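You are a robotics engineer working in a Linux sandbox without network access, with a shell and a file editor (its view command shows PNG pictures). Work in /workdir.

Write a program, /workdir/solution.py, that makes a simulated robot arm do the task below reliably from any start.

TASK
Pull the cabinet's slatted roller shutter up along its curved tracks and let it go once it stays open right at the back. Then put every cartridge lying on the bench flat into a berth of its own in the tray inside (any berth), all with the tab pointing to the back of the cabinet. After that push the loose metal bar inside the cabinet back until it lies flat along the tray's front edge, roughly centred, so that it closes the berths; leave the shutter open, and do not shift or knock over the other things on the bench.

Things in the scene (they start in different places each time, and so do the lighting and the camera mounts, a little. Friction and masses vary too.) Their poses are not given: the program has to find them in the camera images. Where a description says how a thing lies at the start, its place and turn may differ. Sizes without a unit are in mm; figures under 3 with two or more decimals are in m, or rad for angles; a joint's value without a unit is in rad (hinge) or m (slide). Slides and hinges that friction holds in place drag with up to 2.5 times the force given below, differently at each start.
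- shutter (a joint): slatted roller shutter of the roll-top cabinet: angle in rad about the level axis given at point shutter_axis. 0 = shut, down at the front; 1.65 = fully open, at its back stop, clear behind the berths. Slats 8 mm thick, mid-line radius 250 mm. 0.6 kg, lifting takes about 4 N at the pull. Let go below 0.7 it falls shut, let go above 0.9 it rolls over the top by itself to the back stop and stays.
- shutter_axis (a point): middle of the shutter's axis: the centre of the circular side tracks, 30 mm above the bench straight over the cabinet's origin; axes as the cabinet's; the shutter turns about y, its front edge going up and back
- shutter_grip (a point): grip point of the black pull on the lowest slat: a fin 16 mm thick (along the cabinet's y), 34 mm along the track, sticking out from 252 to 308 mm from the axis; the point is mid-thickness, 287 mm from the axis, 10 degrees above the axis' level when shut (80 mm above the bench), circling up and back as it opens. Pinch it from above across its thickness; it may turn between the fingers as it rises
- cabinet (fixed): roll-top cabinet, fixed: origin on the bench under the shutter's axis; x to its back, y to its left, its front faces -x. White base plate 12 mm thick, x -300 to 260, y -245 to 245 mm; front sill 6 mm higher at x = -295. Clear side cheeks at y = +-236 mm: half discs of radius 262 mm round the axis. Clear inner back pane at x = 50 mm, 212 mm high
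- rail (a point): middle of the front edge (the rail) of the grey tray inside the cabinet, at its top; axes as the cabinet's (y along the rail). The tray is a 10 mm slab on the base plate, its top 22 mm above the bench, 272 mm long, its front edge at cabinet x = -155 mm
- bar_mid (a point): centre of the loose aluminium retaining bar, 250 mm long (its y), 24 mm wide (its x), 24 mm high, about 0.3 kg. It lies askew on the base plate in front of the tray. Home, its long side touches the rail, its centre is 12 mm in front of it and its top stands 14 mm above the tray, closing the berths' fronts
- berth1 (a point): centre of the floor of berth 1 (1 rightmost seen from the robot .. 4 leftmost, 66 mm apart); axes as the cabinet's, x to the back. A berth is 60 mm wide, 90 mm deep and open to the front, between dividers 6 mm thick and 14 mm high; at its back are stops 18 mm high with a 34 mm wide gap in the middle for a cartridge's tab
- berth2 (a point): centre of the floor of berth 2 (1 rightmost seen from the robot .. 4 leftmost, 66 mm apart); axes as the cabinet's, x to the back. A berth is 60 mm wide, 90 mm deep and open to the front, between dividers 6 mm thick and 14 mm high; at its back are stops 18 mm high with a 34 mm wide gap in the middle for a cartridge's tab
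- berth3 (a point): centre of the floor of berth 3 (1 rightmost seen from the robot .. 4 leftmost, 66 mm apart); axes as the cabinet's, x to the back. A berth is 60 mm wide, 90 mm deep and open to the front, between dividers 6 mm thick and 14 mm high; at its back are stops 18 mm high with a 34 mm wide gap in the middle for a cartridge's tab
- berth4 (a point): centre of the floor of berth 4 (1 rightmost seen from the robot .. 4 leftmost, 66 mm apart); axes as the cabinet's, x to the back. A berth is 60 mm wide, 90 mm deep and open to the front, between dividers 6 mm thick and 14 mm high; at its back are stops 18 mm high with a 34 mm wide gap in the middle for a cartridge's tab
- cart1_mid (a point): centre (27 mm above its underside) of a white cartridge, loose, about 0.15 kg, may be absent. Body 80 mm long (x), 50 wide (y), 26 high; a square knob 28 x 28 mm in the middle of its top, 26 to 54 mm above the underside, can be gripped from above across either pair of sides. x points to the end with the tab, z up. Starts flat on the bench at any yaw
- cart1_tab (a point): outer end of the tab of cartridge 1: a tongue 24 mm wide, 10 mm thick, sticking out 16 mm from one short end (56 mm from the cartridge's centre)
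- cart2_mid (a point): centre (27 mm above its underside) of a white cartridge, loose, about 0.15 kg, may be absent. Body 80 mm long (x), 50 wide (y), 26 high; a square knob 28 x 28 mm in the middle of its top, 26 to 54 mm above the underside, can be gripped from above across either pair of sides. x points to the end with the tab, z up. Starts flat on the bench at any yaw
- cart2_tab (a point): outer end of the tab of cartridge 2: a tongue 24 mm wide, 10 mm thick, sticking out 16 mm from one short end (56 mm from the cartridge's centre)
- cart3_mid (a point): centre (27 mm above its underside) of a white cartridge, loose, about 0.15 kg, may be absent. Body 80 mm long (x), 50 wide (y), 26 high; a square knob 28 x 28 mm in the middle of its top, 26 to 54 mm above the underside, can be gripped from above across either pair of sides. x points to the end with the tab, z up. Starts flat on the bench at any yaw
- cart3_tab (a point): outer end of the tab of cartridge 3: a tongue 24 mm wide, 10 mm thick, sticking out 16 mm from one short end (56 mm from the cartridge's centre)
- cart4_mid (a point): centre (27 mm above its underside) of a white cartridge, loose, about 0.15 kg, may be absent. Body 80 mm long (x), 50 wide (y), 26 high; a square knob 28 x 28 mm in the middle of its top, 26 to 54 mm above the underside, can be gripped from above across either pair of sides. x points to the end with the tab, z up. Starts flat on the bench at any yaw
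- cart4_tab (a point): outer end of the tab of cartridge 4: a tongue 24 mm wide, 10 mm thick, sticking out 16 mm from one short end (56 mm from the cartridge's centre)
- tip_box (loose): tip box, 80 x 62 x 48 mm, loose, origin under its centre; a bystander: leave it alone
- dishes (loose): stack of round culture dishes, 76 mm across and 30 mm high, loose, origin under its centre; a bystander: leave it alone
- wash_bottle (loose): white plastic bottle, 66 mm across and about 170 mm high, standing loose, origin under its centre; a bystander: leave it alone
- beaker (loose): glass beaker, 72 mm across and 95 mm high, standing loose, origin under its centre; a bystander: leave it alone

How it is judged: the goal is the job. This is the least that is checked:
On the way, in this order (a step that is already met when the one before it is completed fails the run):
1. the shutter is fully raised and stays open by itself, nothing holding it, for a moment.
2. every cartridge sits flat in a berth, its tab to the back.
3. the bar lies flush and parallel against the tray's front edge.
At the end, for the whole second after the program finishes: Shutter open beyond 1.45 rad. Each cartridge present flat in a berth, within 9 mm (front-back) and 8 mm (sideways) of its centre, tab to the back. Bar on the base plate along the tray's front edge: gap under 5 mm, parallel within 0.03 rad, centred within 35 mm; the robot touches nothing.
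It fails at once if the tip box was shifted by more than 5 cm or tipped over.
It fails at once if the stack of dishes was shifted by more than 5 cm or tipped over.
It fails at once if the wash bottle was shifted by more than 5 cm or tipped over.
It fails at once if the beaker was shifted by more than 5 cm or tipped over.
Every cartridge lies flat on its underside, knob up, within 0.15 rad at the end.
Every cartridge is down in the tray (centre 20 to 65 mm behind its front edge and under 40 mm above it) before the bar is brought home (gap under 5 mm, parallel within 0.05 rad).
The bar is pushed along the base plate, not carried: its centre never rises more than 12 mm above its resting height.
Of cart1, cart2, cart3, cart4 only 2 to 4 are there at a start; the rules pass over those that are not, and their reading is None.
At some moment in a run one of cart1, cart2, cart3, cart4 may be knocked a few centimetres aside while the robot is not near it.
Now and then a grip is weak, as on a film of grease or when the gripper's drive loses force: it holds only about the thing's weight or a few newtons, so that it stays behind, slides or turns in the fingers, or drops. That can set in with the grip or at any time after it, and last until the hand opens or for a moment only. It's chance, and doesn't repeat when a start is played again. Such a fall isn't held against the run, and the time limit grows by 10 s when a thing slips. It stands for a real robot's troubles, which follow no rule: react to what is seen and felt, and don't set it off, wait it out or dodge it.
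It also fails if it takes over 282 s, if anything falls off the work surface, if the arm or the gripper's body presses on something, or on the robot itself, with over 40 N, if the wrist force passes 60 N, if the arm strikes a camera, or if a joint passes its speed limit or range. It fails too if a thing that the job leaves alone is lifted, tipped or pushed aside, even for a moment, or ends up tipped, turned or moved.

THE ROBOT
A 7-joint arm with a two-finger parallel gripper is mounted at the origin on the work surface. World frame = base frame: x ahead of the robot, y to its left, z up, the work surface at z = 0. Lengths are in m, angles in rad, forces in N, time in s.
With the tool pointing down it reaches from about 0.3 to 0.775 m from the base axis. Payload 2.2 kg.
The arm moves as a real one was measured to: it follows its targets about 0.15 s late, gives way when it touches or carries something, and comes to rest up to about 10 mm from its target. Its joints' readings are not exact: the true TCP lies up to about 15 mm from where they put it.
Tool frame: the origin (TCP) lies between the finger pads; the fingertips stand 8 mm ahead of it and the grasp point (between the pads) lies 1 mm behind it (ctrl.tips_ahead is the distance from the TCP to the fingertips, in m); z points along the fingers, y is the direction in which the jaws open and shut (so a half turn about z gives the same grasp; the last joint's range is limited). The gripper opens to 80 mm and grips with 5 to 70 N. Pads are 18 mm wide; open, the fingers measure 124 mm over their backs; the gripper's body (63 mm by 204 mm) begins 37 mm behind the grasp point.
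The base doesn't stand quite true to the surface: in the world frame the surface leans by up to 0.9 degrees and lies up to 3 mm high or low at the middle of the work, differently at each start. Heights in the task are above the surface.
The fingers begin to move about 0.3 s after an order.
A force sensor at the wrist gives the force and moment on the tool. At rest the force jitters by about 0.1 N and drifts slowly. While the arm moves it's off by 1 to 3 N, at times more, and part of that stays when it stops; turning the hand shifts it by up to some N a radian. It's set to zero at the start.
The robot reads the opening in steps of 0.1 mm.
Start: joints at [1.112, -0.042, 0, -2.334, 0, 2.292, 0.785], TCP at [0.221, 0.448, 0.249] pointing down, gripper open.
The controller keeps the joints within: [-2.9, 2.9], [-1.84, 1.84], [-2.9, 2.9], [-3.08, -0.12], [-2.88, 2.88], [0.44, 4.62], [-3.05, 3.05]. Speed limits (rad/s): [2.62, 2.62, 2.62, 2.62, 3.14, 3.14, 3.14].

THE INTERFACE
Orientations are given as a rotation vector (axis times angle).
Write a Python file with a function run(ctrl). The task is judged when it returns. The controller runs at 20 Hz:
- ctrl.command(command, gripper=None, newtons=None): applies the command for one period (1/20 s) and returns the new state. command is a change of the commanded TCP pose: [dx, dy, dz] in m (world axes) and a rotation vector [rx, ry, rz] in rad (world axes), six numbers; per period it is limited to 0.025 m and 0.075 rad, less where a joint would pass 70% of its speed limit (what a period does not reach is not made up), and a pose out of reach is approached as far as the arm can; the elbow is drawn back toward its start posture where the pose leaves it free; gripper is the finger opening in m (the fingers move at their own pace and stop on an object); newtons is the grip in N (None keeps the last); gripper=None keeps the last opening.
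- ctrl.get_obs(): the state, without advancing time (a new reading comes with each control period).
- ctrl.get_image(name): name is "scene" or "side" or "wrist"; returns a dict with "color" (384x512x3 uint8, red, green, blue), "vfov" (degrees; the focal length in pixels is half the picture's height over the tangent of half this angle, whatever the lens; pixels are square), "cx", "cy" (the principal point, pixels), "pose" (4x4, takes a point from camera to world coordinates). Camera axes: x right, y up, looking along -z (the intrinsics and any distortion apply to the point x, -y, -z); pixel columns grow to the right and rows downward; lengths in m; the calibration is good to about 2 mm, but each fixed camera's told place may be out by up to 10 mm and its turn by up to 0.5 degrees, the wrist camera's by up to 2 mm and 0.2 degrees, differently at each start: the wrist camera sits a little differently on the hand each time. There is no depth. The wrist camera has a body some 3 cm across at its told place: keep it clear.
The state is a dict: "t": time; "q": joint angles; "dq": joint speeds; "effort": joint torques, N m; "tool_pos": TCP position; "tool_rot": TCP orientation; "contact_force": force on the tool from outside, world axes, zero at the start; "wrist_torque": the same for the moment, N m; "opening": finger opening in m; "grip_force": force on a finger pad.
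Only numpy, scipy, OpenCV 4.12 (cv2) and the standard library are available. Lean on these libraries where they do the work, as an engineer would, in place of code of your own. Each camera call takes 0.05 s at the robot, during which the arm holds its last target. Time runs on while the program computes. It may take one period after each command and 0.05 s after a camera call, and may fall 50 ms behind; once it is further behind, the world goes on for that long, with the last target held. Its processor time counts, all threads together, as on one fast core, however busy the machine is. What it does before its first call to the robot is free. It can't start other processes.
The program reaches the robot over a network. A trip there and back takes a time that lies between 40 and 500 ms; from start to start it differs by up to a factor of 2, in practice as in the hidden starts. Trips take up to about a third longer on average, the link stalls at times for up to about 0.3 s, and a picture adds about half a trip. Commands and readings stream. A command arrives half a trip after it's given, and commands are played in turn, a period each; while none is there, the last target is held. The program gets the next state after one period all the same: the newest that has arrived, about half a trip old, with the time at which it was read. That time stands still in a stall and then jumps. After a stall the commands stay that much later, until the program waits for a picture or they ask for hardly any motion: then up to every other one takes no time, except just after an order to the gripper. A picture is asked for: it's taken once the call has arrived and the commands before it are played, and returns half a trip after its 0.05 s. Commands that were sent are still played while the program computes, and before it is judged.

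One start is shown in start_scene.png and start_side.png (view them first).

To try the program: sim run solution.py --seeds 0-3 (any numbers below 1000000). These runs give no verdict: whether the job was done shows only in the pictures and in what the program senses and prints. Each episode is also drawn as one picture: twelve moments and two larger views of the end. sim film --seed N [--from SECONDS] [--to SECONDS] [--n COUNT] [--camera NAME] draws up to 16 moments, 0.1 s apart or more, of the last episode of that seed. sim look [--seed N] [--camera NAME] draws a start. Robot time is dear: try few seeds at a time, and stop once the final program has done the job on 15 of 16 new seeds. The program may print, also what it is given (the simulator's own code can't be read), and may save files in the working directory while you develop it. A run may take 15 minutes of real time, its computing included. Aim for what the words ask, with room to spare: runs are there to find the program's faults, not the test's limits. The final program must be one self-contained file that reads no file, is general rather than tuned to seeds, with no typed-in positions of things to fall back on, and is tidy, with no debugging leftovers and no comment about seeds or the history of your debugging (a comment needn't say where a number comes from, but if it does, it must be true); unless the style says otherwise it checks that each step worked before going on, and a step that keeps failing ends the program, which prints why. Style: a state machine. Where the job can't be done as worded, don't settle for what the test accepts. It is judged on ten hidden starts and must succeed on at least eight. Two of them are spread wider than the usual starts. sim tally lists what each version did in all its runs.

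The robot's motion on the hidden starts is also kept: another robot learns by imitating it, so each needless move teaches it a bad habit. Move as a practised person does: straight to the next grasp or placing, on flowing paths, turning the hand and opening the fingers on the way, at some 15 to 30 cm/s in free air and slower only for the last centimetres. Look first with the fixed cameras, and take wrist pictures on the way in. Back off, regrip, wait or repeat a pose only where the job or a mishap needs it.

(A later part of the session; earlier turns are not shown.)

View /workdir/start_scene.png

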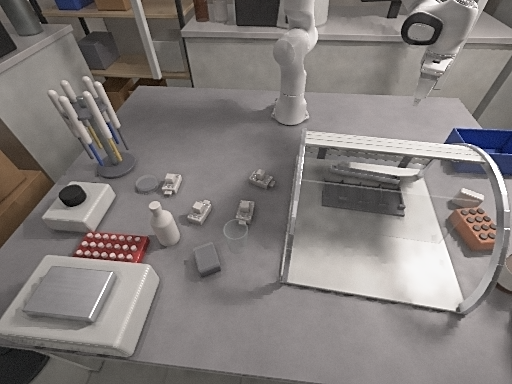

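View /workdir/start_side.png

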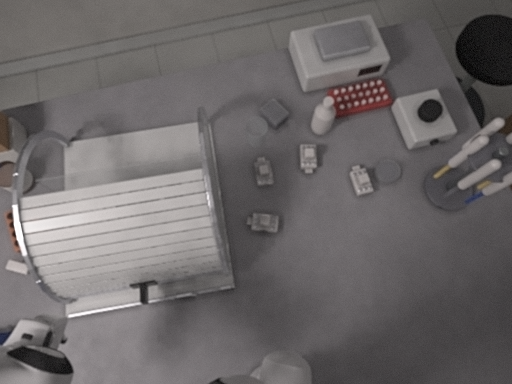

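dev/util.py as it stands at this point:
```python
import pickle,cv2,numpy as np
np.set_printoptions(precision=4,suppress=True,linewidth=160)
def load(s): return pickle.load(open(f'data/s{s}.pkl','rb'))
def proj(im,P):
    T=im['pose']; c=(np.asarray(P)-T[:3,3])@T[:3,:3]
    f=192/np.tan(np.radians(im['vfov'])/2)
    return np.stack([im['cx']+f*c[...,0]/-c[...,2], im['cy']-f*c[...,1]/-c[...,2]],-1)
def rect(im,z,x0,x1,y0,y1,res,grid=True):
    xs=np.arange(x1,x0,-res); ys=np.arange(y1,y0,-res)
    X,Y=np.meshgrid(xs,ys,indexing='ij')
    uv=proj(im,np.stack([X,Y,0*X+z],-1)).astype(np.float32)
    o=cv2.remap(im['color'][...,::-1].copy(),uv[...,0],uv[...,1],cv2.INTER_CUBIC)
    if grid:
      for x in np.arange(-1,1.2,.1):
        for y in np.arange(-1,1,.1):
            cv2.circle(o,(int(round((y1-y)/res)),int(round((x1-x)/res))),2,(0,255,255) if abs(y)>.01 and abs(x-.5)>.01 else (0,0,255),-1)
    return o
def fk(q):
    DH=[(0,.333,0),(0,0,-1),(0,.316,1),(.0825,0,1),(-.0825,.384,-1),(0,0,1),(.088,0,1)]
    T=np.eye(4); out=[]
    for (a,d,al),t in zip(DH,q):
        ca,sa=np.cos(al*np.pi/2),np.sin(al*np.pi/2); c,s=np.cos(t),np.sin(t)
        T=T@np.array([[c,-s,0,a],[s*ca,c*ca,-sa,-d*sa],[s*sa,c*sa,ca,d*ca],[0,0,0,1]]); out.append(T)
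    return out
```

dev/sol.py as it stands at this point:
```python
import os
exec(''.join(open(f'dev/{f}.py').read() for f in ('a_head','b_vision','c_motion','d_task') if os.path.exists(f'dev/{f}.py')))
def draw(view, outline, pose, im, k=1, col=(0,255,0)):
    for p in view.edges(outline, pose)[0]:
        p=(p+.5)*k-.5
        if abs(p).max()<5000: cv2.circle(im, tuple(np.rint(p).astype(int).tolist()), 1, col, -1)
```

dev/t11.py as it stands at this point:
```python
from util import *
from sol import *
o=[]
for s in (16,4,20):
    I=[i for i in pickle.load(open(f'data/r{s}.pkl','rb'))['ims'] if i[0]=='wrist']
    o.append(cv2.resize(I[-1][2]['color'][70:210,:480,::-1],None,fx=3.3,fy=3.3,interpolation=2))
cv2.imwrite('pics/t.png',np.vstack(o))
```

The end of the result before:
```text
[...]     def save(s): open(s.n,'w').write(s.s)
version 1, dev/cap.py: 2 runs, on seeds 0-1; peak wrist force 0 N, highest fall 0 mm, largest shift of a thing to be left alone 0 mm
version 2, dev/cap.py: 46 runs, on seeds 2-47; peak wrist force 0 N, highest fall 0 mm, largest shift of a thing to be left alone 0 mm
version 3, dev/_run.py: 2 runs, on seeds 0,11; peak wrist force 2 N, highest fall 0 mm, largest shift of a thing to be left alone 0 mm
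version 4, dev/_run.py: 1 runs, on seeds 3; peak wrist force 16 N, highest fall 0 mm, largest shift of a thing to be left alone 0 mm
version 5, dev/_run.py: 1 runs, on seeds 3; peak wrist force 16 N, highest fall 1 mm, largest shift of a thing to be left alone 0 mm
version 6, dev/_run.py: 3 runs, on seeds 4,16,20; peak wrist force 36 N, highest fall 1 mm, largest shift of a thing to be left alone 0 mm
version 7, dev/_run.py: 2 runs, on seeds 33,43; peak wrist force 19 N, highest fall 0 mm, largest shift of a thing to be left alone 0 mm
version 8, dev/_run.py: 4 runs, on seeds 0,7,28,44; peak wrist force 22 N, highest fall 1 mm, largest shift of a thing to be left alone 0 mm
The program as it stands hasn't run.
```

```bash
cd /workdir && cat > dev/t20.py <<'E'
from util import *
from sol import *
import sys,time
TILTS=[(0,0),(0,-.24),(0,-.12),(0,.12),(0,.24),(-.27,0),(.27,0)]
def tilted(view,guess,OUT):
    R=[]
    for tilt in TILTS:
        axes=rot_z(guess[3])@Rotation.from_rotvec((*tilt,0)).as_matrix(); e=np.array([0,0,-.027,0])
        l=view.in_frame(guess[:3]+.027*UP,axes); O=l.visible(OUT,e,[e])
        R.append((*l.find(O,e,.009,.08,.0015,(-.008,0,.008),1,.01)[0],l,O))
    return R
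o=[]
for s in sys.argv[1:]:
    d=pickle.load(open(f'data/r{s}.pkl','rb')); I=d['ims']; cab=find_cabinet(View(I[0][2]))[0]; me=WristView(load(s)['wrist'],np.zeros(3)).measure_mount_error()
    for k,i in enumerate(I):
        p=to_local(cab,i[3]['tool_pos'])
        if i[0]=='wrist' and i[3]['t']>15 and abs(p[1])<.17 and i[3]['opening']>.04:
            v=WristView(i[2],me); v.hide_fingers(i[3]['opening']); c=to_world(cab,BERTHS.mean(0))
            im=i[2]['color'][...,::-1].copy()
            for P in find_cartridges(v,c[:2]-.14,c[:2]+.14,cab[2]+np.array([.012,.027]),.01,.5):
                for OUT in (CARTRIDGE,CARTRIDGE_CLOSE_UP):
                    t0=time.time();R=tilted(v,P,OUT)
                    print(s,k,np.round(to_local(cab,P[:3])*1e3),'%.2f'%wrap(P[3]-cab[3]),np.round([r[1] for r in R],2),'%+.2f'%(max(r[1] for r in R[1:])-R[0][1]),'%.2fs'%(time.time()-t0))
                h,m,l,O=max(R,key=lambda r:r[1]); draw(l,O,h,im,1,(0,0,255))
            cv2.putText(im,f'{s} {k}',(5,20),0,.7,(0,255,255),2); 
            if s in '0 7 43'.split(): o.append(im)
while len(o)%3:o.append(o[0]*0)
cv2.imwrite('pics/t.png',np.vstack([np.hstack(o[i:i+3]) for i in range(0,len(o),3)]))
E
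PYTHONPATH=dev python dev/t20.py 0 7 43 3 4 16 20 33 44 28
```

View /workdir/pics/t.png

```text
Traceback (most recent call last):
  File "/workdir/dev/t20.py", line 1, in <module>
    from util import *
  File "/workdir/dev/util.py", line 1, in <module>
    import pickle,cv2,numpy as np
ModuleNotFoundError: No module named 'cv2'
```

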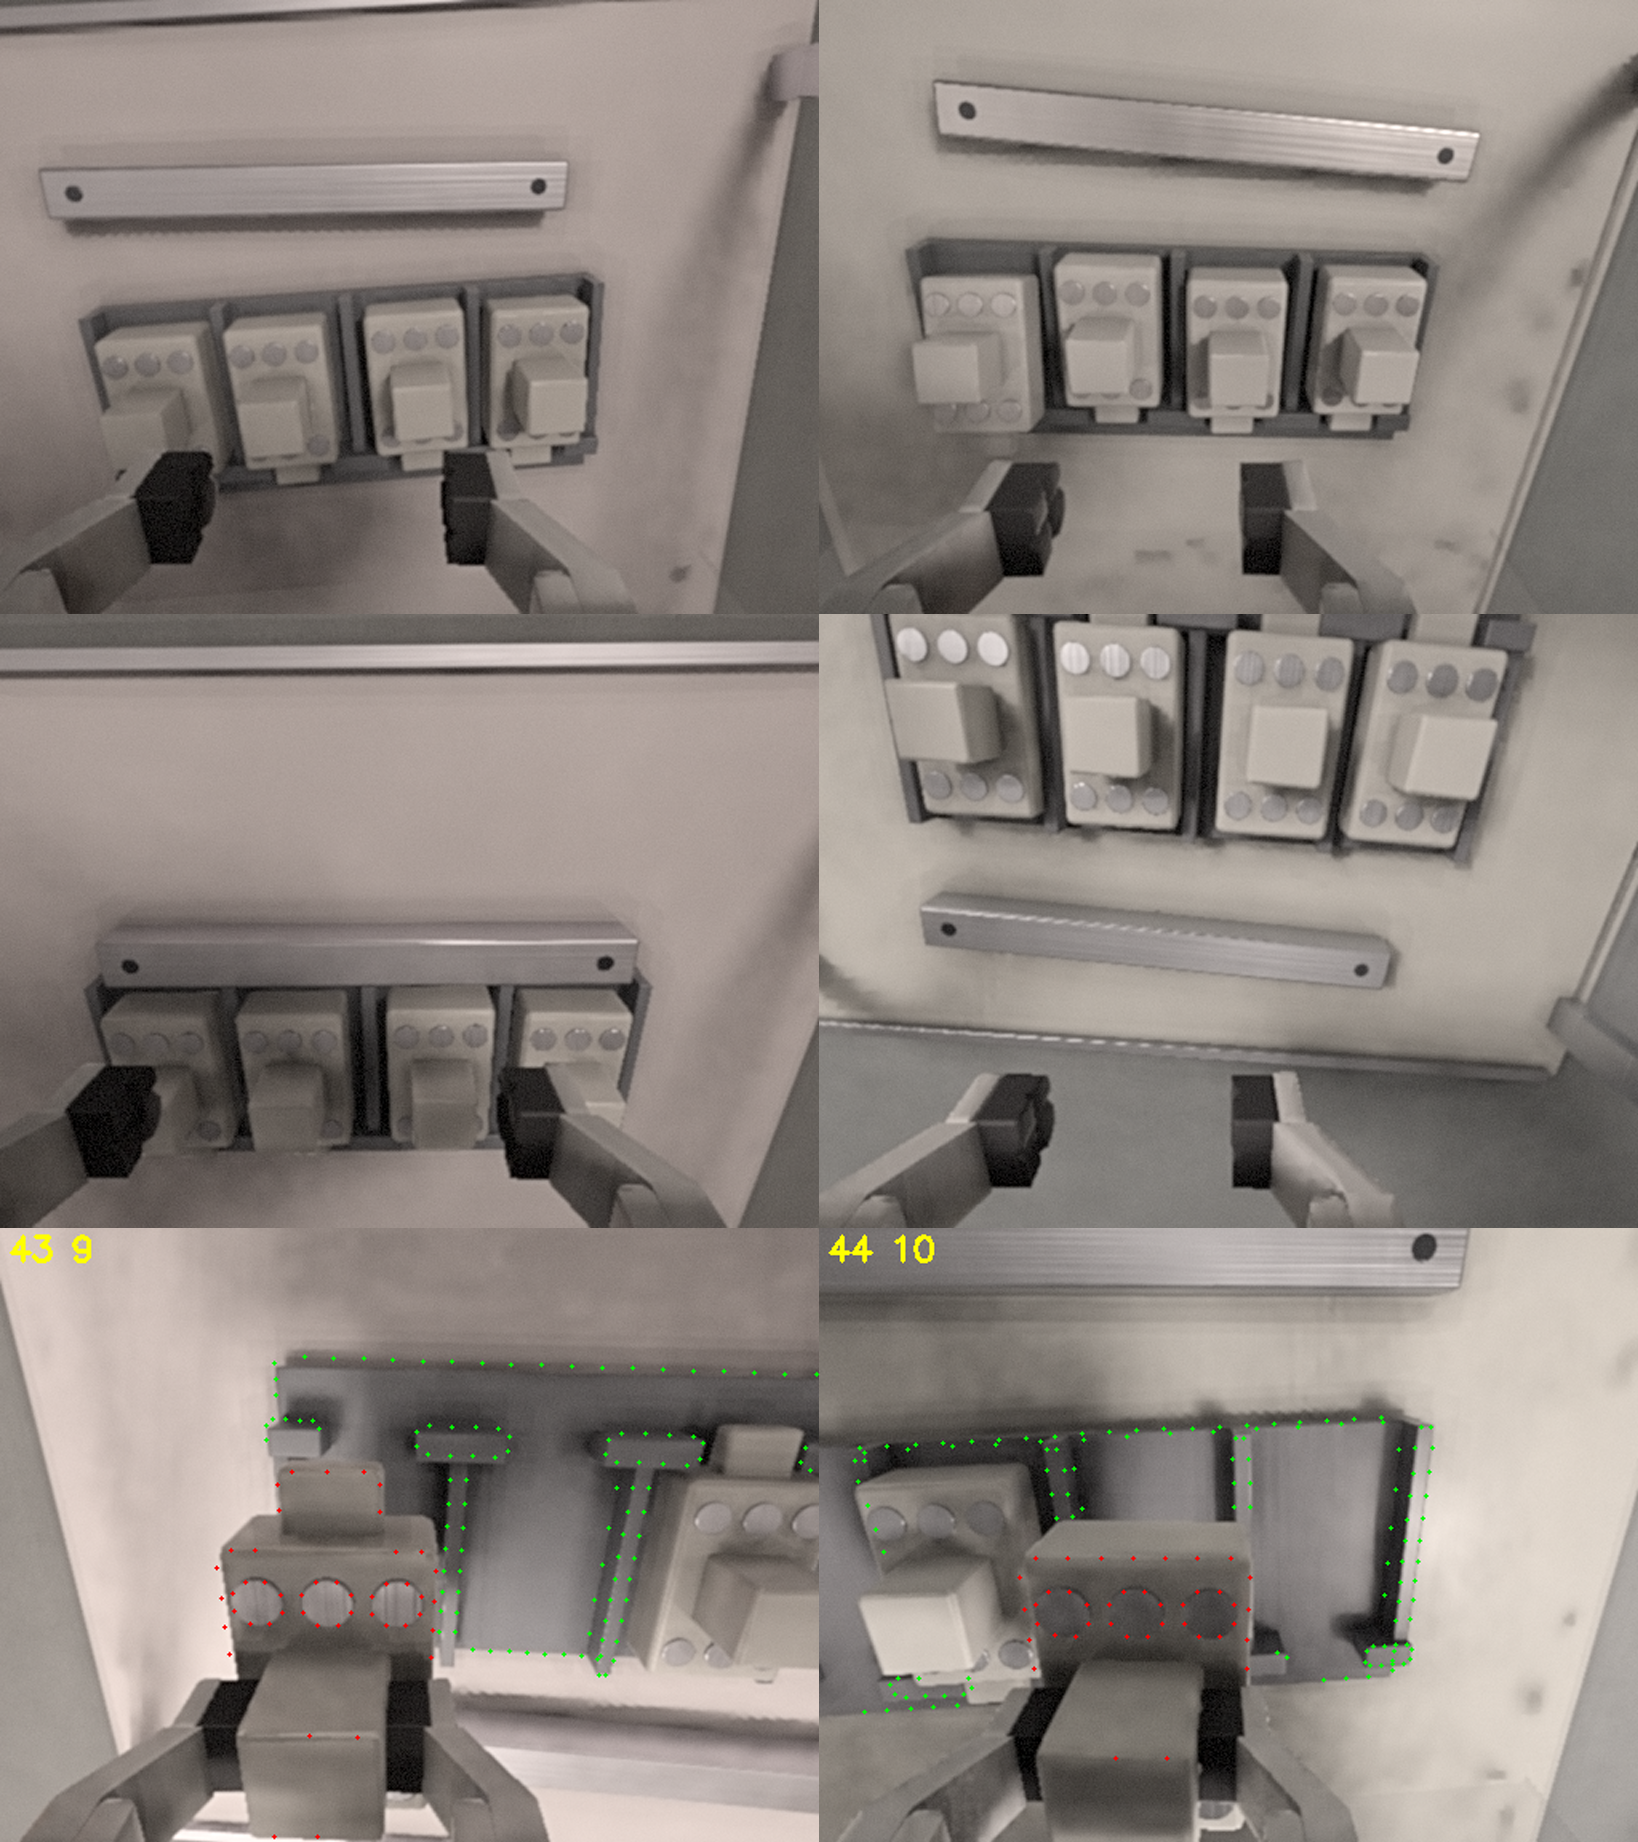

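```bash
cd /workdir && echo $PYTHONPATH; python dev/t20.py 0 7 43 3 4 16 20 33 44 28
```

View /workdir/pics/t.png

```text
0 18 [-97.  24.  42.] 0.02 [0.93 0.75 0.84 0.77 0.79 0.81 0.78] -0.09 0.09s
0 18 [-97.  24.  42.] 0.02 [0.86 0.74 0.79 0.76 0.77 0.67 0.76] -0.08 0.17s
0 18 [-100.  -41.   39.] 0.02 [0.92 0.72 0.81 0.71 0.7  0.7  0.59] -0.11 0.10s
0 18 [-100.  -41.   39.] 0.02 [0.84 0.63 0.77 0.66 0.64 0.57 0.57] -0.07 0.19s
0 18 [-99.  93.  38.] 0.03 [0.92 0.73 0.76 0.77 0.69 0.72 0.64] -0.15 0.10s
0 18 [-99.  93.  38.] 0.03 [0.83 0.72 0.77 0.75 0.67 0.6  0.71] -0.06 0.18s
0 20 [-99.  24.  37.] 0.04 [0.83 0.47 0.65 0.69 0.64 0.45 0.5 ] -0.14 0.09s
0 20 [-99.  24.  37.] 0.04 [0.8  0.54 0.66 0.69 0.59 0.48 0.56] -0.11 0.17s
0 20 [-154. -101.   17.] -3.06 [0.56 0.6  0.64 0.63 0.78 0.51 0.51] +0.23 0.10s
0 20 [-154. -101.   17.] -3.06 [0.48 0.55 0.59 0.44 0.68 0.39 0.46] +0.21 0.19s
0 22 [-99.  24.  37.] 0.04 [0.83 0.57 0.67 0.68 0.66 0.57 0.52] -0.15 0.09s
0 22 [-99.  24.  37.] 0.04 [0.81 0.58 0.7  0.67 0.61 0.45 0.61] -0.11 0.17s
0 22 [-153. -100.   16.] -3.08 [0.55 0.62 0.67 0.57 0.8  0.48 0.5 ] +0.25 0.10s
0 22 [-153. -100.   16.] -3.08 [0.47 0.57 0.61 0.48 0.69 0.39 0.4 ] +0.22 0.18s
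0 25 [-97.  24.  42.] 0.03 [0.91 0.76 0.79 0.74 0.78 0.62 0.69] -0.12 0.09s
0 25 [-97.  24.  42.] 0.03 [0.84 0.72 0.78 0.73 0.71 0.72 0.68] -0.06 0.18s
0 25 [-101.  -40.   41.] 0.01 [0.82 0.68 0.82 0.75 0.67 0.7  0.55] +0.00 0.10s
0 25 [-101.  -40.   41.] 0.01 [0.82 0.64 0.75 0.72 0.65 0.58 0.63] -0.07 0.18s
0 25 [-100.   93.   39.] 0.02 [0.92 0.68 0.74 0.72 0.71 0.62 0.62] -0.18 0.10s
0 25 [-100.   93.   39.] 0.02 [0.85 0.61 0.73 0.74 0.67 0.6  0.71] -0.11 0.18s
0 25 [ -94. -108.   39.] -0.05 [0.64 0.86 0.76 0.59 0.46 0.54 0.43] +0.22 0.09s
0 25 [ -94. -108.   39.] -0.05 [0.56 0.73 0.66 0.59 0.59 0.48 0.42] +0.17 0.18s
0 26 [-98.  27.  40.] 0.03 [0.81 0.69 0.64 0.77 0.72 0.56 0.63] -0.04 0.09s
0 26 [-98.  27.  40.] 0.03 [0.77 0.64 0.71 0.69 0.61 0.6  0.63] -0.07 0.16s
0 26 [-114.  -34.   51.] -0.01 [0.69 0.53 0.67 0.76 0.7  0.66 0.53] +0.06 0.10s
0 26 [-114.  -34.   51.] -0.01 [0.77 0.61 0.62 0.7  0.67 0.62 0.6 ] -0.06 0.17s
7 12 [-126.  -44.   30.] 0.00 [0.96 0.75 0.83 0.83 0.71 0.75 0.64] -0.13 0.10s
7 12 [-126.  -44.   30.] 0.00 [0.76 0.66 0.69 0.63 0.65 0.63 0.62] -0.07 0.19s
7 12 [-96.  24.  38.] 0.02 [0.78 0.75 0.88 0.77 0.7  0.67 0.72] +0.10 0.07s
7 12 [-96.  24.  38.] 0.02 [0.68 0.58 0.63 0.63 0.59 0.57 0.66] -0.02 0.14s
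7 13 [-128.  -45.   30.] 0.01 [0.76 0.76 0.76 0.77 0.64 0.47 0.66] +0.01 0.10s
7 13 [-128.  -45.   30.] 0.01 [0.68 0.66 0.7  0.67 0.55 0.56 0.61] +0.02 0.19s
7 13 [-96.  25.  31.] 0.03 [0.79 0.56 0.68 0.55 0.45 0.54 0.59] -0.11 0.10s
7 13 [-96.  25.  31.] 0.03 [0.67 0.56 0.64 0.59 0.48 0.47 0.53] -0.03 0.20s
7 16 [-101.  -40.   33.] -0.00 [0.9  0.71 0.83 0.76 0.71 0.74 0.63] -0.07 0.10s
7 16 [-101.  -40.   33.] -0.00 [0.75 0.68 0.65 0.63 0.66 0.68 0.61] -0.07 0.20s
7 16 [-96.  25.  36.] 0.01 [0.91 0.77 0.77 0.75 0.73 0.66 0.74] -0.14 0.09s
7 16 [-96.  25.  36.] 0.01 [0.72 0.62 0.65 0.64 0.64 0.55 0.58] -0.07 0.20s
7 17 [-97.  28.  31.] 0.02 [0.96 0.71 0.84 0.7  0.74 0.7  0.76] -0.12 0.06s
7 17 [-97.  28.  31.] 0.02 [0.77 0.7  0.72 0.67 0.6  0.52 0.68] -0.05 0.13s
7 17 [-102.  -38.   30.] -0.00 [0.9  0.71 0.92 0.79 0.71 0.75 0.66] +0.02 0.07s
7 17 [-102.  -38.   30.] -0.00 [0.72 0.67 0.69 0.58 0.63 0.6  0.57] -0.04 0.13s
43 18 [-109.   36.   35.] 0.03 [0.93 0.77 0.83 0.72 0.78 0.73 0.78] -0.09 0.09s
43 18 [-109.   36.   35.] 0.03 [0.83 0.73 0.78 0.72 0.67 0.71 0.73] -0.05 0.16s
43 18 [-107.   99.   32.] 0.01 [0.93 0.68 0.85 0.78 0.74 0.72 0.73] -0.07 0.09s
43 18 [-107.   99.   32.] 0.01 [0.81 0.73 0.78 0.68 0.67 0.63 0.66] -0.03 0.15s
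43 18 [-105.  -34.   34.] 0.01 [0.9  0.71 0.77 0.78 0.76 0.72 0.48] -0.12 0.10s
43 18 [-105.  -34.   34.] 0.01 [0.81 0.65 0.75 0.67 0.66 0.67 0.62] -0.06 0.18s
43 19 [-113.  -28.   42.] -0.01 [0.71 0.68 0.62 0.67 0.7  0.55 0.53] -0.01 0.09s
43 19 [-113.  -28.   42.] -0.01 [0.74 0.57 0.6  0.67 0.63 0.59 0.52] -0.06 0.17s
43 19 [-103.  -93.   27.] 0.10 [0.71 0.6  0.7  0.62 0.61 0.6  0.64] -0.01 0.07s
43 19 [-103.  -93.   27.] 0.10 [0.61 0.56 0.6  0.63 0.52 0.59 0.51] +0.01 0.13s
43 19 [-112.   38.   17.] 0.01 [0.54 0.5  0.53 0.66 0.69 0.47 0.47] +0.15 0.08s
43 19 [-112.   38.   17.] 0.01 [0.77 0.51 0.62 0.65 0.63 0.64 0.57] -0.12 0.15s
3 21 [-106.  -29.   35.] -0.00 [0.96 0.74 0.85 0.79 0.76 0.81 0.68] -0.11 0.10s
3 21 [-106.  -29.   35.] -0.00 [0.82 0.72 0.77 0.68 0.71 0.72 0.68] -0.05 0.20s
3 21 [-102.   31.   34.] 0.01 [0.96 0.78 0.82 0.73 0.76 0.68 0.7 ] -0.14 0.09s
3 21 [-102.   31.   34.] 0.01 [0.79 0.72 0.72 0.72 0.68 0.61 0.69] -0.07 0.19s
3 21 [-103.   95.   34.] 0.02 [0.96 0.54 0.77 0.75 0.65 0.7  0.76] -0.19 0.09s
3 21 [-103.   95.   34.] 0.02 [0.84 0.71 0.8  0.75 0.66 0.62 0.71] -0.05 0.18s
3 21 [-106. -103.   33.] 0.01 [0.89 0.74 0.81 0.74 0.58 0.7  0.69] -0.08 0.09s
3 21 [-106. -103.   33.] 0.01 [0.83 0.71 0.76 0.7  0.66 0.76 0.57] -0.07 0.20s
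3 22 [-106.  -29.   35.] 0.01 [0.88 0.73 0.8  0.8  0.73 0.8  0.77] -0.07 0.07s
3 22 [-106.  -29.   35.] 0.01 [0.86 0.74 0.8  0.78 0.74 0.68 0.72] -0.06 0.12s
3 22 [-107. -103.   32.] 0.01 [0.95 0.65 0.76 0.72 0.62 0.7  0.72] -0.20 0.07s
3 22 [-107. -103.   32.] 0.01 [0.86 0.68 0.79 0.65 0.66 0.72 0.56] -0.07 0.13s
3 22 [-103.   32.   31.] 0.01 [0.96 0.67 0.79 0.68 0.71 0.74 0.65] -0.17 0.06s
3 22 [-103.   32.   31.] 0.01 [0.85 0.7  0.81 0.6  0.56 0.63 0.76] -0.04 0.12s
3 22 [-106.   98.   17.] 0.02 [0.61 0.56 0.61 0.66 0.61 0.81 0.77] +0.20 0.06s
3 22 [-106.   98.   17.] 0.02 [0.86 0.48 0.73 0.56 0.49 0.53 0.7 ] -0.12 0.12s
4 19 [-94. -36.  35.] 0.02 [0.94 0.77 0.82 0.82 0.75 0.75 0.65] -0.12 0.10s
4 19 [-94. -36.  35.] 0.02 [0.74 0.63 0.67 0.68 0.63 0.67 0.57] -0.06 0.20s
4 19 [-97.  29.  35.] -0.01 [0.88 0.77 0.8  0.75 0.73 0.66 0.74] -0.08 0.09s
4 19 [-97.  29.  35.] -0.01 [0.7  0.6  0.62 0.65 0.62 0.49 0.63] -0.05 0.20s
4 19 [ -92. -103.   34.] 0.00 [0.91 0.69 0.77 0.75 0.59 0.66 0.67] -0.14 0.09s
4 19 [ -92. -103.   34.] 0.00 [0.77 0.66 0.69 0.7  0.62 0.69 0.56] -0.07 0.20s
4 19 [-94.  95.  33.] 0.02 [0.91 0.54 0.76 0.74 0.66 0.69 0.73] -0.15 0.09s
4 19 [-94.  95.  33.] 0.02 [0.62 0.59 0.64 0.64 0.54 0.51 0.56] +0.02 0.19s
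4 20 [-95. -35.  35.] 0.02 [0.93 0.74 0.77 0.82 0.81 0.75 0.8 ] -0.11 0.06s
4 20 [-95. -35.  35.] 0.02 [0.63 0.69 0.7  0.65 0.63 0.68 0.64] +0.07 0.10s
4 20 [-96.  28.  41.] -0.00 [0.93 0.68 0.81 0.85 0.75 0.71 0.73] -0.08 0.06s
4 20 [-96.  28.  41.] -0.00 [0.67 0.65 0.71 0.64 0.64 0.54 0.58] +0.04 0.10s
4 20 [ -93. -102.   32.] 0.01 [0.89 0.63 0.72 0.74 0.7  0.64 0.72] -0.15 0.06s
4 20 [ -93. -102.   32.] 0.01 [0.79 0.62 0.69 0.61 0.71 0.63 0.51] -0.07 0.10s
4 20 [-95.  96.  33.] 0.03 [0.82 0.62 0.73 0.79 0.67 0.72 0.66] -0.04 0.07s
4 20 [-95.  96.  33.] 0.03 [0.7  0.48 0.66 0.55 0.52 0.54 0.59] -0.04 0.09s
16 16 [-110.  -36.   30.] 0.01 [0.96 0.76 0.83 0.8  0.78 0.72 0.56] -0.12 0.05s
16 16 [-110.  -36.   30.] 0.01 [0.76 0.65 0.69 0.66 0.64 0.67 0.61] -0.07 0.11s
16 16 [-105.   36.   37.] -0.02 [0.85 0.75 0.85 0.78 0.74 0.71 0.72] -0.00 0.04s
16 16 [-105.   36.   37.] -0.02 [0.83 0.69 0.78 0.8  0.75 0.73 0.73] -0.04 0.11s
16 17 [-111.  -34.   31.] 0.02 [0.97 0.77 0.78 0.74 0.73 0.76 0.72] -0.18 0.04s
16 17 [-111.  -34.   31.] 0.02 [0.79 0.69 0.73 0.61 0.7  0.68 0.7 ] -0.06 0.10s
16 17 [-108.   39.   29.] -0.02 [0.94 0.79 0.81 0.76 0.69 0.72 0.69] -0.13 0.04s
16 17 [-108.   39.   29.] -0.02 [0.87 0.78 0.8  0.79 0.72 0.67 0.73] -0.07 0.12s
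20 15 [-101.  -32.   31.] 0.01 [0.95 0.79 0.86 0.83 0.73 0.8  0.72] -0.09 0.06s
20 15 [-101.  -32.   31.] 0.01 [0.79 0.71 0.74 0.73 0.7  0.73 0.57] -0.05 0.14s
20 15 [-103.   33.   32.] 0.02 [0.78 0.77 0.84 0.76 0.69 0.66 0.73] +0.06 0.10s
20 15 [-103.   33.   32.] 0.02 [0.83 0.71 0.7  0.76 0.72 0.67 0.73] -0.07 0.19s
20 15 [-101.  -97.   32.] -0.01 [0.95 0.73 0.82 0.69 0.6  0.75 0.61] -0.13 0.07s
20 15 [-101.  -97.   32.] -0.01 [0.87 0.69 0.78 0.75 0.71 0.76 0.56] -0.09 0.16s
20 16 [-102.  -31.   30.] 0.01 [0.95 0.79 0.92 0.78 0.78 0.75 0.62] -0.03 0.04s
20 16 [-102.  -31.   30.] 0.01 [0.75 0.7  0.74 0.65 0.74 0.67 0.63] -0.01 0.07s
20 16 [-104.   34.   30.] 0.01 [0.77 0.7  0.79 0.69 0.76 0.72 0.74] +0.02 0.04s
20 16 [-104.   34.   30.] 0.01 [0.76 0.69 0.73 0.63 0.59 0.59 0.67] -0.04 0.09s
20 16 [-102.  -95.   32.] -0.01 [0.92 0.7  0.75 0.66 0.59 0.63 0.68] -0.18 0.06s
20 16 [-102.  -95.   32.] -0.01 [0.82 0.61 0.73 0.73 0.61 0.69 0.56] -0.09 0.12s
20 17 [-101.  -32.   32.] 0.01 [0.96 0.78 0.84 0.83 0.75 0.78 0.74] -0.11 0.07s
20 17 [-101.  -32.   32.] 0.01 [0.78 0.72 0.74 0.72 0.72 0.7  0.67] -0.04 0.16s
20 17 [-102.  -96.   33.] -0.01 [0.96 0.74 0.79 0.77 0.67 0.76 0.66] -0.17 0.08s
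20 17 [-102.  -96.   33.] -0.01 [0.83 0.69 0.75 0.73 0.73 0.72 0.5 ] -0.07 0.16s
20 17 [-103.   33.   31.] 0.01 [0.87 0.77 0.81 0.74 0.77 0.67 0.75] -0.06 0.08s
20 17 [-103.   33.   31.] 0.01 [0.76 0.7  0.73 0.75 0.75 0.66 0.7 ] -0.01 0.16s
20 17 [-101.   93.   13.] 0.01 [0.57 0.58 0.56 0.53 0.5  0.48 0.47] +0.01 0.09s
20 17 [-101.   93.   13.] 0.01 [0.46 0.46 0.51 0.46 0.51 0.48 0.47] +0.05 0.16s
20 18 [-102.  -31.   31.] 0.01 [0.96 0.77 0.94 0.78 0.73 0.78 0.71] -0.02 0.07s
20 18 [-102.  -31.   31.] 0.01 [0.77 0.69 0.74 0.58 0.65 0.71 0.63] -0.04 0.12s
20 18 [-102.  -95.   32.] -0.00 [0.93 0.73 0.87 0.69 0.6  0.64 0.68] -0.06 0.07s
20 18 [-102.  -95.   32.] -0.00 [0.82 0.67 0.76 0.59 0.64 0.72 0.56] -0.06 0.12s
20 18 [-103.   33.   35.] 0.01 [0.77 0.73 0.76 0.7  0.66 0.68 0.72] -0.01 0.07s
20 18 [-103.   33.   35.] 0.01 [0.76 0.67 0.71 0.65 0.72 0.5  0.64] -0.04 0.12s
20 18 [-106.   93.   17.] -0.00 [0.55 0.6  0.56 0.6  0.55 0.52 0.62] +0.07 0.07s
20 18 [-106.   93.   17.] -0.00 [0.5  0.53 0.54 0.5  0.47 0.52 0.5 ] +0.04 0.13s
20 19 [-101.  -32.   32.] 0.01 [0.95 0.78 0.82 0.83 0.72 0.8  0.75] -0.12 0.07s
20 19 [-101.  -32.   32.] 0.01 [0.77 0.67 0.73 0.73 0.73 0.71 0.67] -0.04 0.11s
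20 19 [-102.  -96.   33.] -0.01 [0.95 0.74 0.81 0.77 0.64 0.76 0.63] -0.13 0.05s
20 19 [-102.  -96.   33.] -0.01 [0.83 0.7  0.74 0.77 0.72 0.75 0.6 ] -0.06 0.10s
20 19 [-103.   33.   31.] 0.01 [0.89 0.77 0.81 0.76 0.74 0.66 0.76] -0.08 0.06s
20 19 [-103.   33.   31.] 0.01 [0.78 0.7  0.74 0.76 0.76 0.63 0.7 ] -0.02 0.12s
20 19 [-101.   94.   10.] 0.01 [0.53 0.52 0.51 0.53 0.52 0.51 0.55] +0.02 0.06s
20 19 [-101.   94.   10.] 0.01 [0.48 0.47 0.47 0.47 0.49 0.44 0.48] +0.01 0.13s
20 20 [-102.  -31.   31.] 0.01 [0.96 0.77 0.81 0.81 0.71 0.8  0.67] -0.15 0.04s
20 20 [-102.  -31.   31.] 0.01 [0.78 0.71 0.74 0.6  0.66 0.67 0.62] -0.04 0.07s
20 20 [-102.  -95.   32.] -0.00 [0.94 0.75 0.87 0.67 0.61 0.66 0.7 ] -0.06 0.05s
20 20 [-102.  -95.   32.] -0.00 [0.83 0.67 0.73 0.58 0.6  0.72 0.56] -0.10 0.09s
20 20 [-104.   33.   35.] 0.01 [0.78 0.7  0.79 0.74 0.65 0.67 0.72] +0.01 0.05s
20 20 [-104.   33.   35.] 0.01 [0.71 0.66 0.69 0.61 0.71 0.5  0.52] -0.00 0.08s
20 20 [-106.   95.   12.] 0.02 [0.58 0.54 0.62 0.62 0.53 0.54 0.59] +0.05 0.05s
20 20 [-106.   95.   12.] 0.02 [0.51 0.47 0.54 0.5  0.49 0.5  0.53] +0.04 0.08s
33 14 [-96. -34.  34.] 0.02 [0.95 0.78 0.84 0.83 0.75 0.79 0.67] -0.11 0.06s
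33 14 [-96. -34.  34.] 0.02 [0.74 0.64 0.68 0.68 0.67 0.66 0.62] -0.06 0.13s
33 14 [-96.  32.  32.] 0.02 [0.88 0.73 0.8  0.73 0.69 0.6  0.72] -0.08 0.06s
33 14 [-96.  32.  32.] 0.02 [0.74 0.7  0.65 0.67 0.73 0.63 0.63] -0.02 0.13s
33 14 [-99.  94.  33.] 0.01 [0.91 0.63 0.78 0.7  0.55 0.65 0.69] -0.13 0.06s
33 14 [-99.  94.  33.] 0.01 [0.76 0.61 0.68 0.66 0.61 0.54 0.66] -0.08 0.19s
33 15 [-97. -33.  35.] 0.02 [0.97 0.73 0.77 0.77 0.73 0.77 0.61] -0.19 0.06s
33 15 [-97. -33.  35.] 0.02 [0.67 0.63 0.6  0.66 0.59 0.58 0.6 ] -0.01 0.12s
33 15 [-96.  29.  40.] 0.02 [0.9  0.68 0.79 0.82 0.73 0.67 0.74] -0.08 0.06s
33 15 [-96.  29.  40.] 0.02 [0.64 0.67 0.62 0.66 0.62 0.59 0.59] +0.03 0.11s
33 15 [-100.   95.   32.] 0.01 [0.9  0.61 0.76 0.7  0.59 0.67 0.63] -0.15 0.06s
33 15 [-100.   95.   32.] 0.01 [0.74 0.61 0.67 0.61 0.54 0.51 0.63] -0.06 0.12s
44 18 [-101.  -34.   33.] -0.01 [0.96 0.76 0.82 0.83 0.79 0.71 0.69] -0.13 0.08s
44 18 [-101.  -34.   33.] -0.01 [0.82 0.77 0.78 0.74 0.69 0.72 0.69] -0.04 0.16s
44 18 [-101.  -95.   33.] -0.03 [0.95 0.68 0.75 0.74 0.58 0.74 0.66] -0.20 0.10s
44 18 [-101.  -95.   33.] -0.03 [0.86 0.76 0.78 0.77 0.7  0.79 0.62] -0.07 0.20s
44 18 [-100.   31.   38.] 0.01 [0.81 0.76 0.78 0.75 0.68 0.7  0.67] -0.04 0.06s
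44 18 [-100.   31.   38.] 0.01 [0.83 0.73 0.68 0.78 0.73 0.6  0.63] -0.05 0.15s
44 18 [-101.   98.   28.] 0.03 [0.9  0.55 0.76 0.71 0.56 0.7  0.71] -0.13 0.07s
44 18 [-101.   98.   28.] 0.03 [0.86 0.7  0.78 0.78 0.7  0.59 0.69] -0.08 0.12s
44 19 [-102.  -33.   34.] -0.00 [0.93 0.72 0.77 0.79 0.74 0.74 0.67] -0.14 0.05s
44 19 [-102.  -33.   34.] -0.00 [0.84 0.76 0.77 0.67 0.67 0.71 0.68] -0.07 0.08s
44 19 [-101.  -93.   33.] -0.02 [0.94 0.61 0.71 0.72 0.63 0.64 0.7 ] -0.22 0.05s
44 19 [-101.  -93.   33.] -0.02 [0.86 0.7  0.77 0.75 0.69 0.76 0.59] -0.10 0.09s
44 19 [-101.   31.   40.] 0.02 [0.92 0.71 0.81 0.72 0.65 0.72 0.69] -0.11 0.05s
44 19 [-101.   31.   40.] 0.02 [0.84 0.76 0.79 0.74 0.64 0.6  0.7 ] -0.05 0.11s
44 19 [-102.   95.   28.] 0.05 [0.85 0.49 0.62 0.7  0.55 0.75 0.71] -0.10 0.06s
44 19 [-102.   95.   28.] 0.05 [0.84 0.69 0.78 0.7  0.54 0.51 0.65] -0.05 0.10s
28 18 [-98. -37.  36.] 0.01 [0.91 0.74 0.84 0.73 0.73 0.75 0.62] -0.07 0.09s
28 18 [-98. -37.  36.] 0.01 [0.79 0.7  0.76 0.71 0.7  0.72 0.6 ] -0.03 0.19s
28 18 [-98.  30.  36.] 0.03 [0.91 0.78 0.86 0.78 0.7  0.6  0.73] -0.05 0.09s
28 18 [-98.  30.  36.] 0.03 [0.8  0.69 0.77 0.73 0.7  0.6  0.72] -0.03 0.19s
28 18 [ -98. -103.   36.] -0.01 [0.92 0.75 0.8  0.72 0.63 0.74 0.63] -0.12 0.10s
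28 18 [ -98. -103.   36.] -0.01 [0.8  0.68 0.77 0.73 0.68 0.76 0.58] -0.04 0.22s
28 18 [-101.   94.   34.] 0.02 [0.87 0.7  0.82 0.71 0.54 0.56 0.72] -0.05 0.10s
28 18 [-101.   94.   34.] 0.02 [0.71 0.62 0.7  0.59 0.59 0.48 0.61] -0.00 0.16s
28 19 [-99. -35.  37.] 0.00 [0.92 0.74 0.91 0.79 0.72 0.81 0.71] -0.01 0.04s
28 19 [-99. -35.  37.] 0.00 [0.79 0.76 0.75 0.66 0.51 0.68 0.65] -0.02 0.08s
28 19 [-99.  29.  42.] 0.02 [0.95 0.71 0.87 0.73 0.7  0.72 0.73] -0.08 0.04s
28 19 [-99.  29.  42.] 0.02 [0.72 0.7  0.75 0.68 0.61 0.61 0.61] +0.03 0.09s
28 19 [-103.   95.   35.] 0.02 [0.9  0.57 0.77 0.71 0.55 0.68 0.74] -0.13 0.05s
28 19 [-103.   95.   35.] 0.02 [0.75 0.63 0.7  0.58 0.47 0.53 0.61] -0.06 0.10s
28 19 [ -99. -101.   37.] -0.01 [0.85 0.62 0.83 0.63 0.55 0.65 0.69] -0.03 0.07s
28 19 [ -99. -101.   37.] -0.01 [0.79 0.67 0.74 0.65 0.62 0.69 0.54] -0.06 0.14s
```

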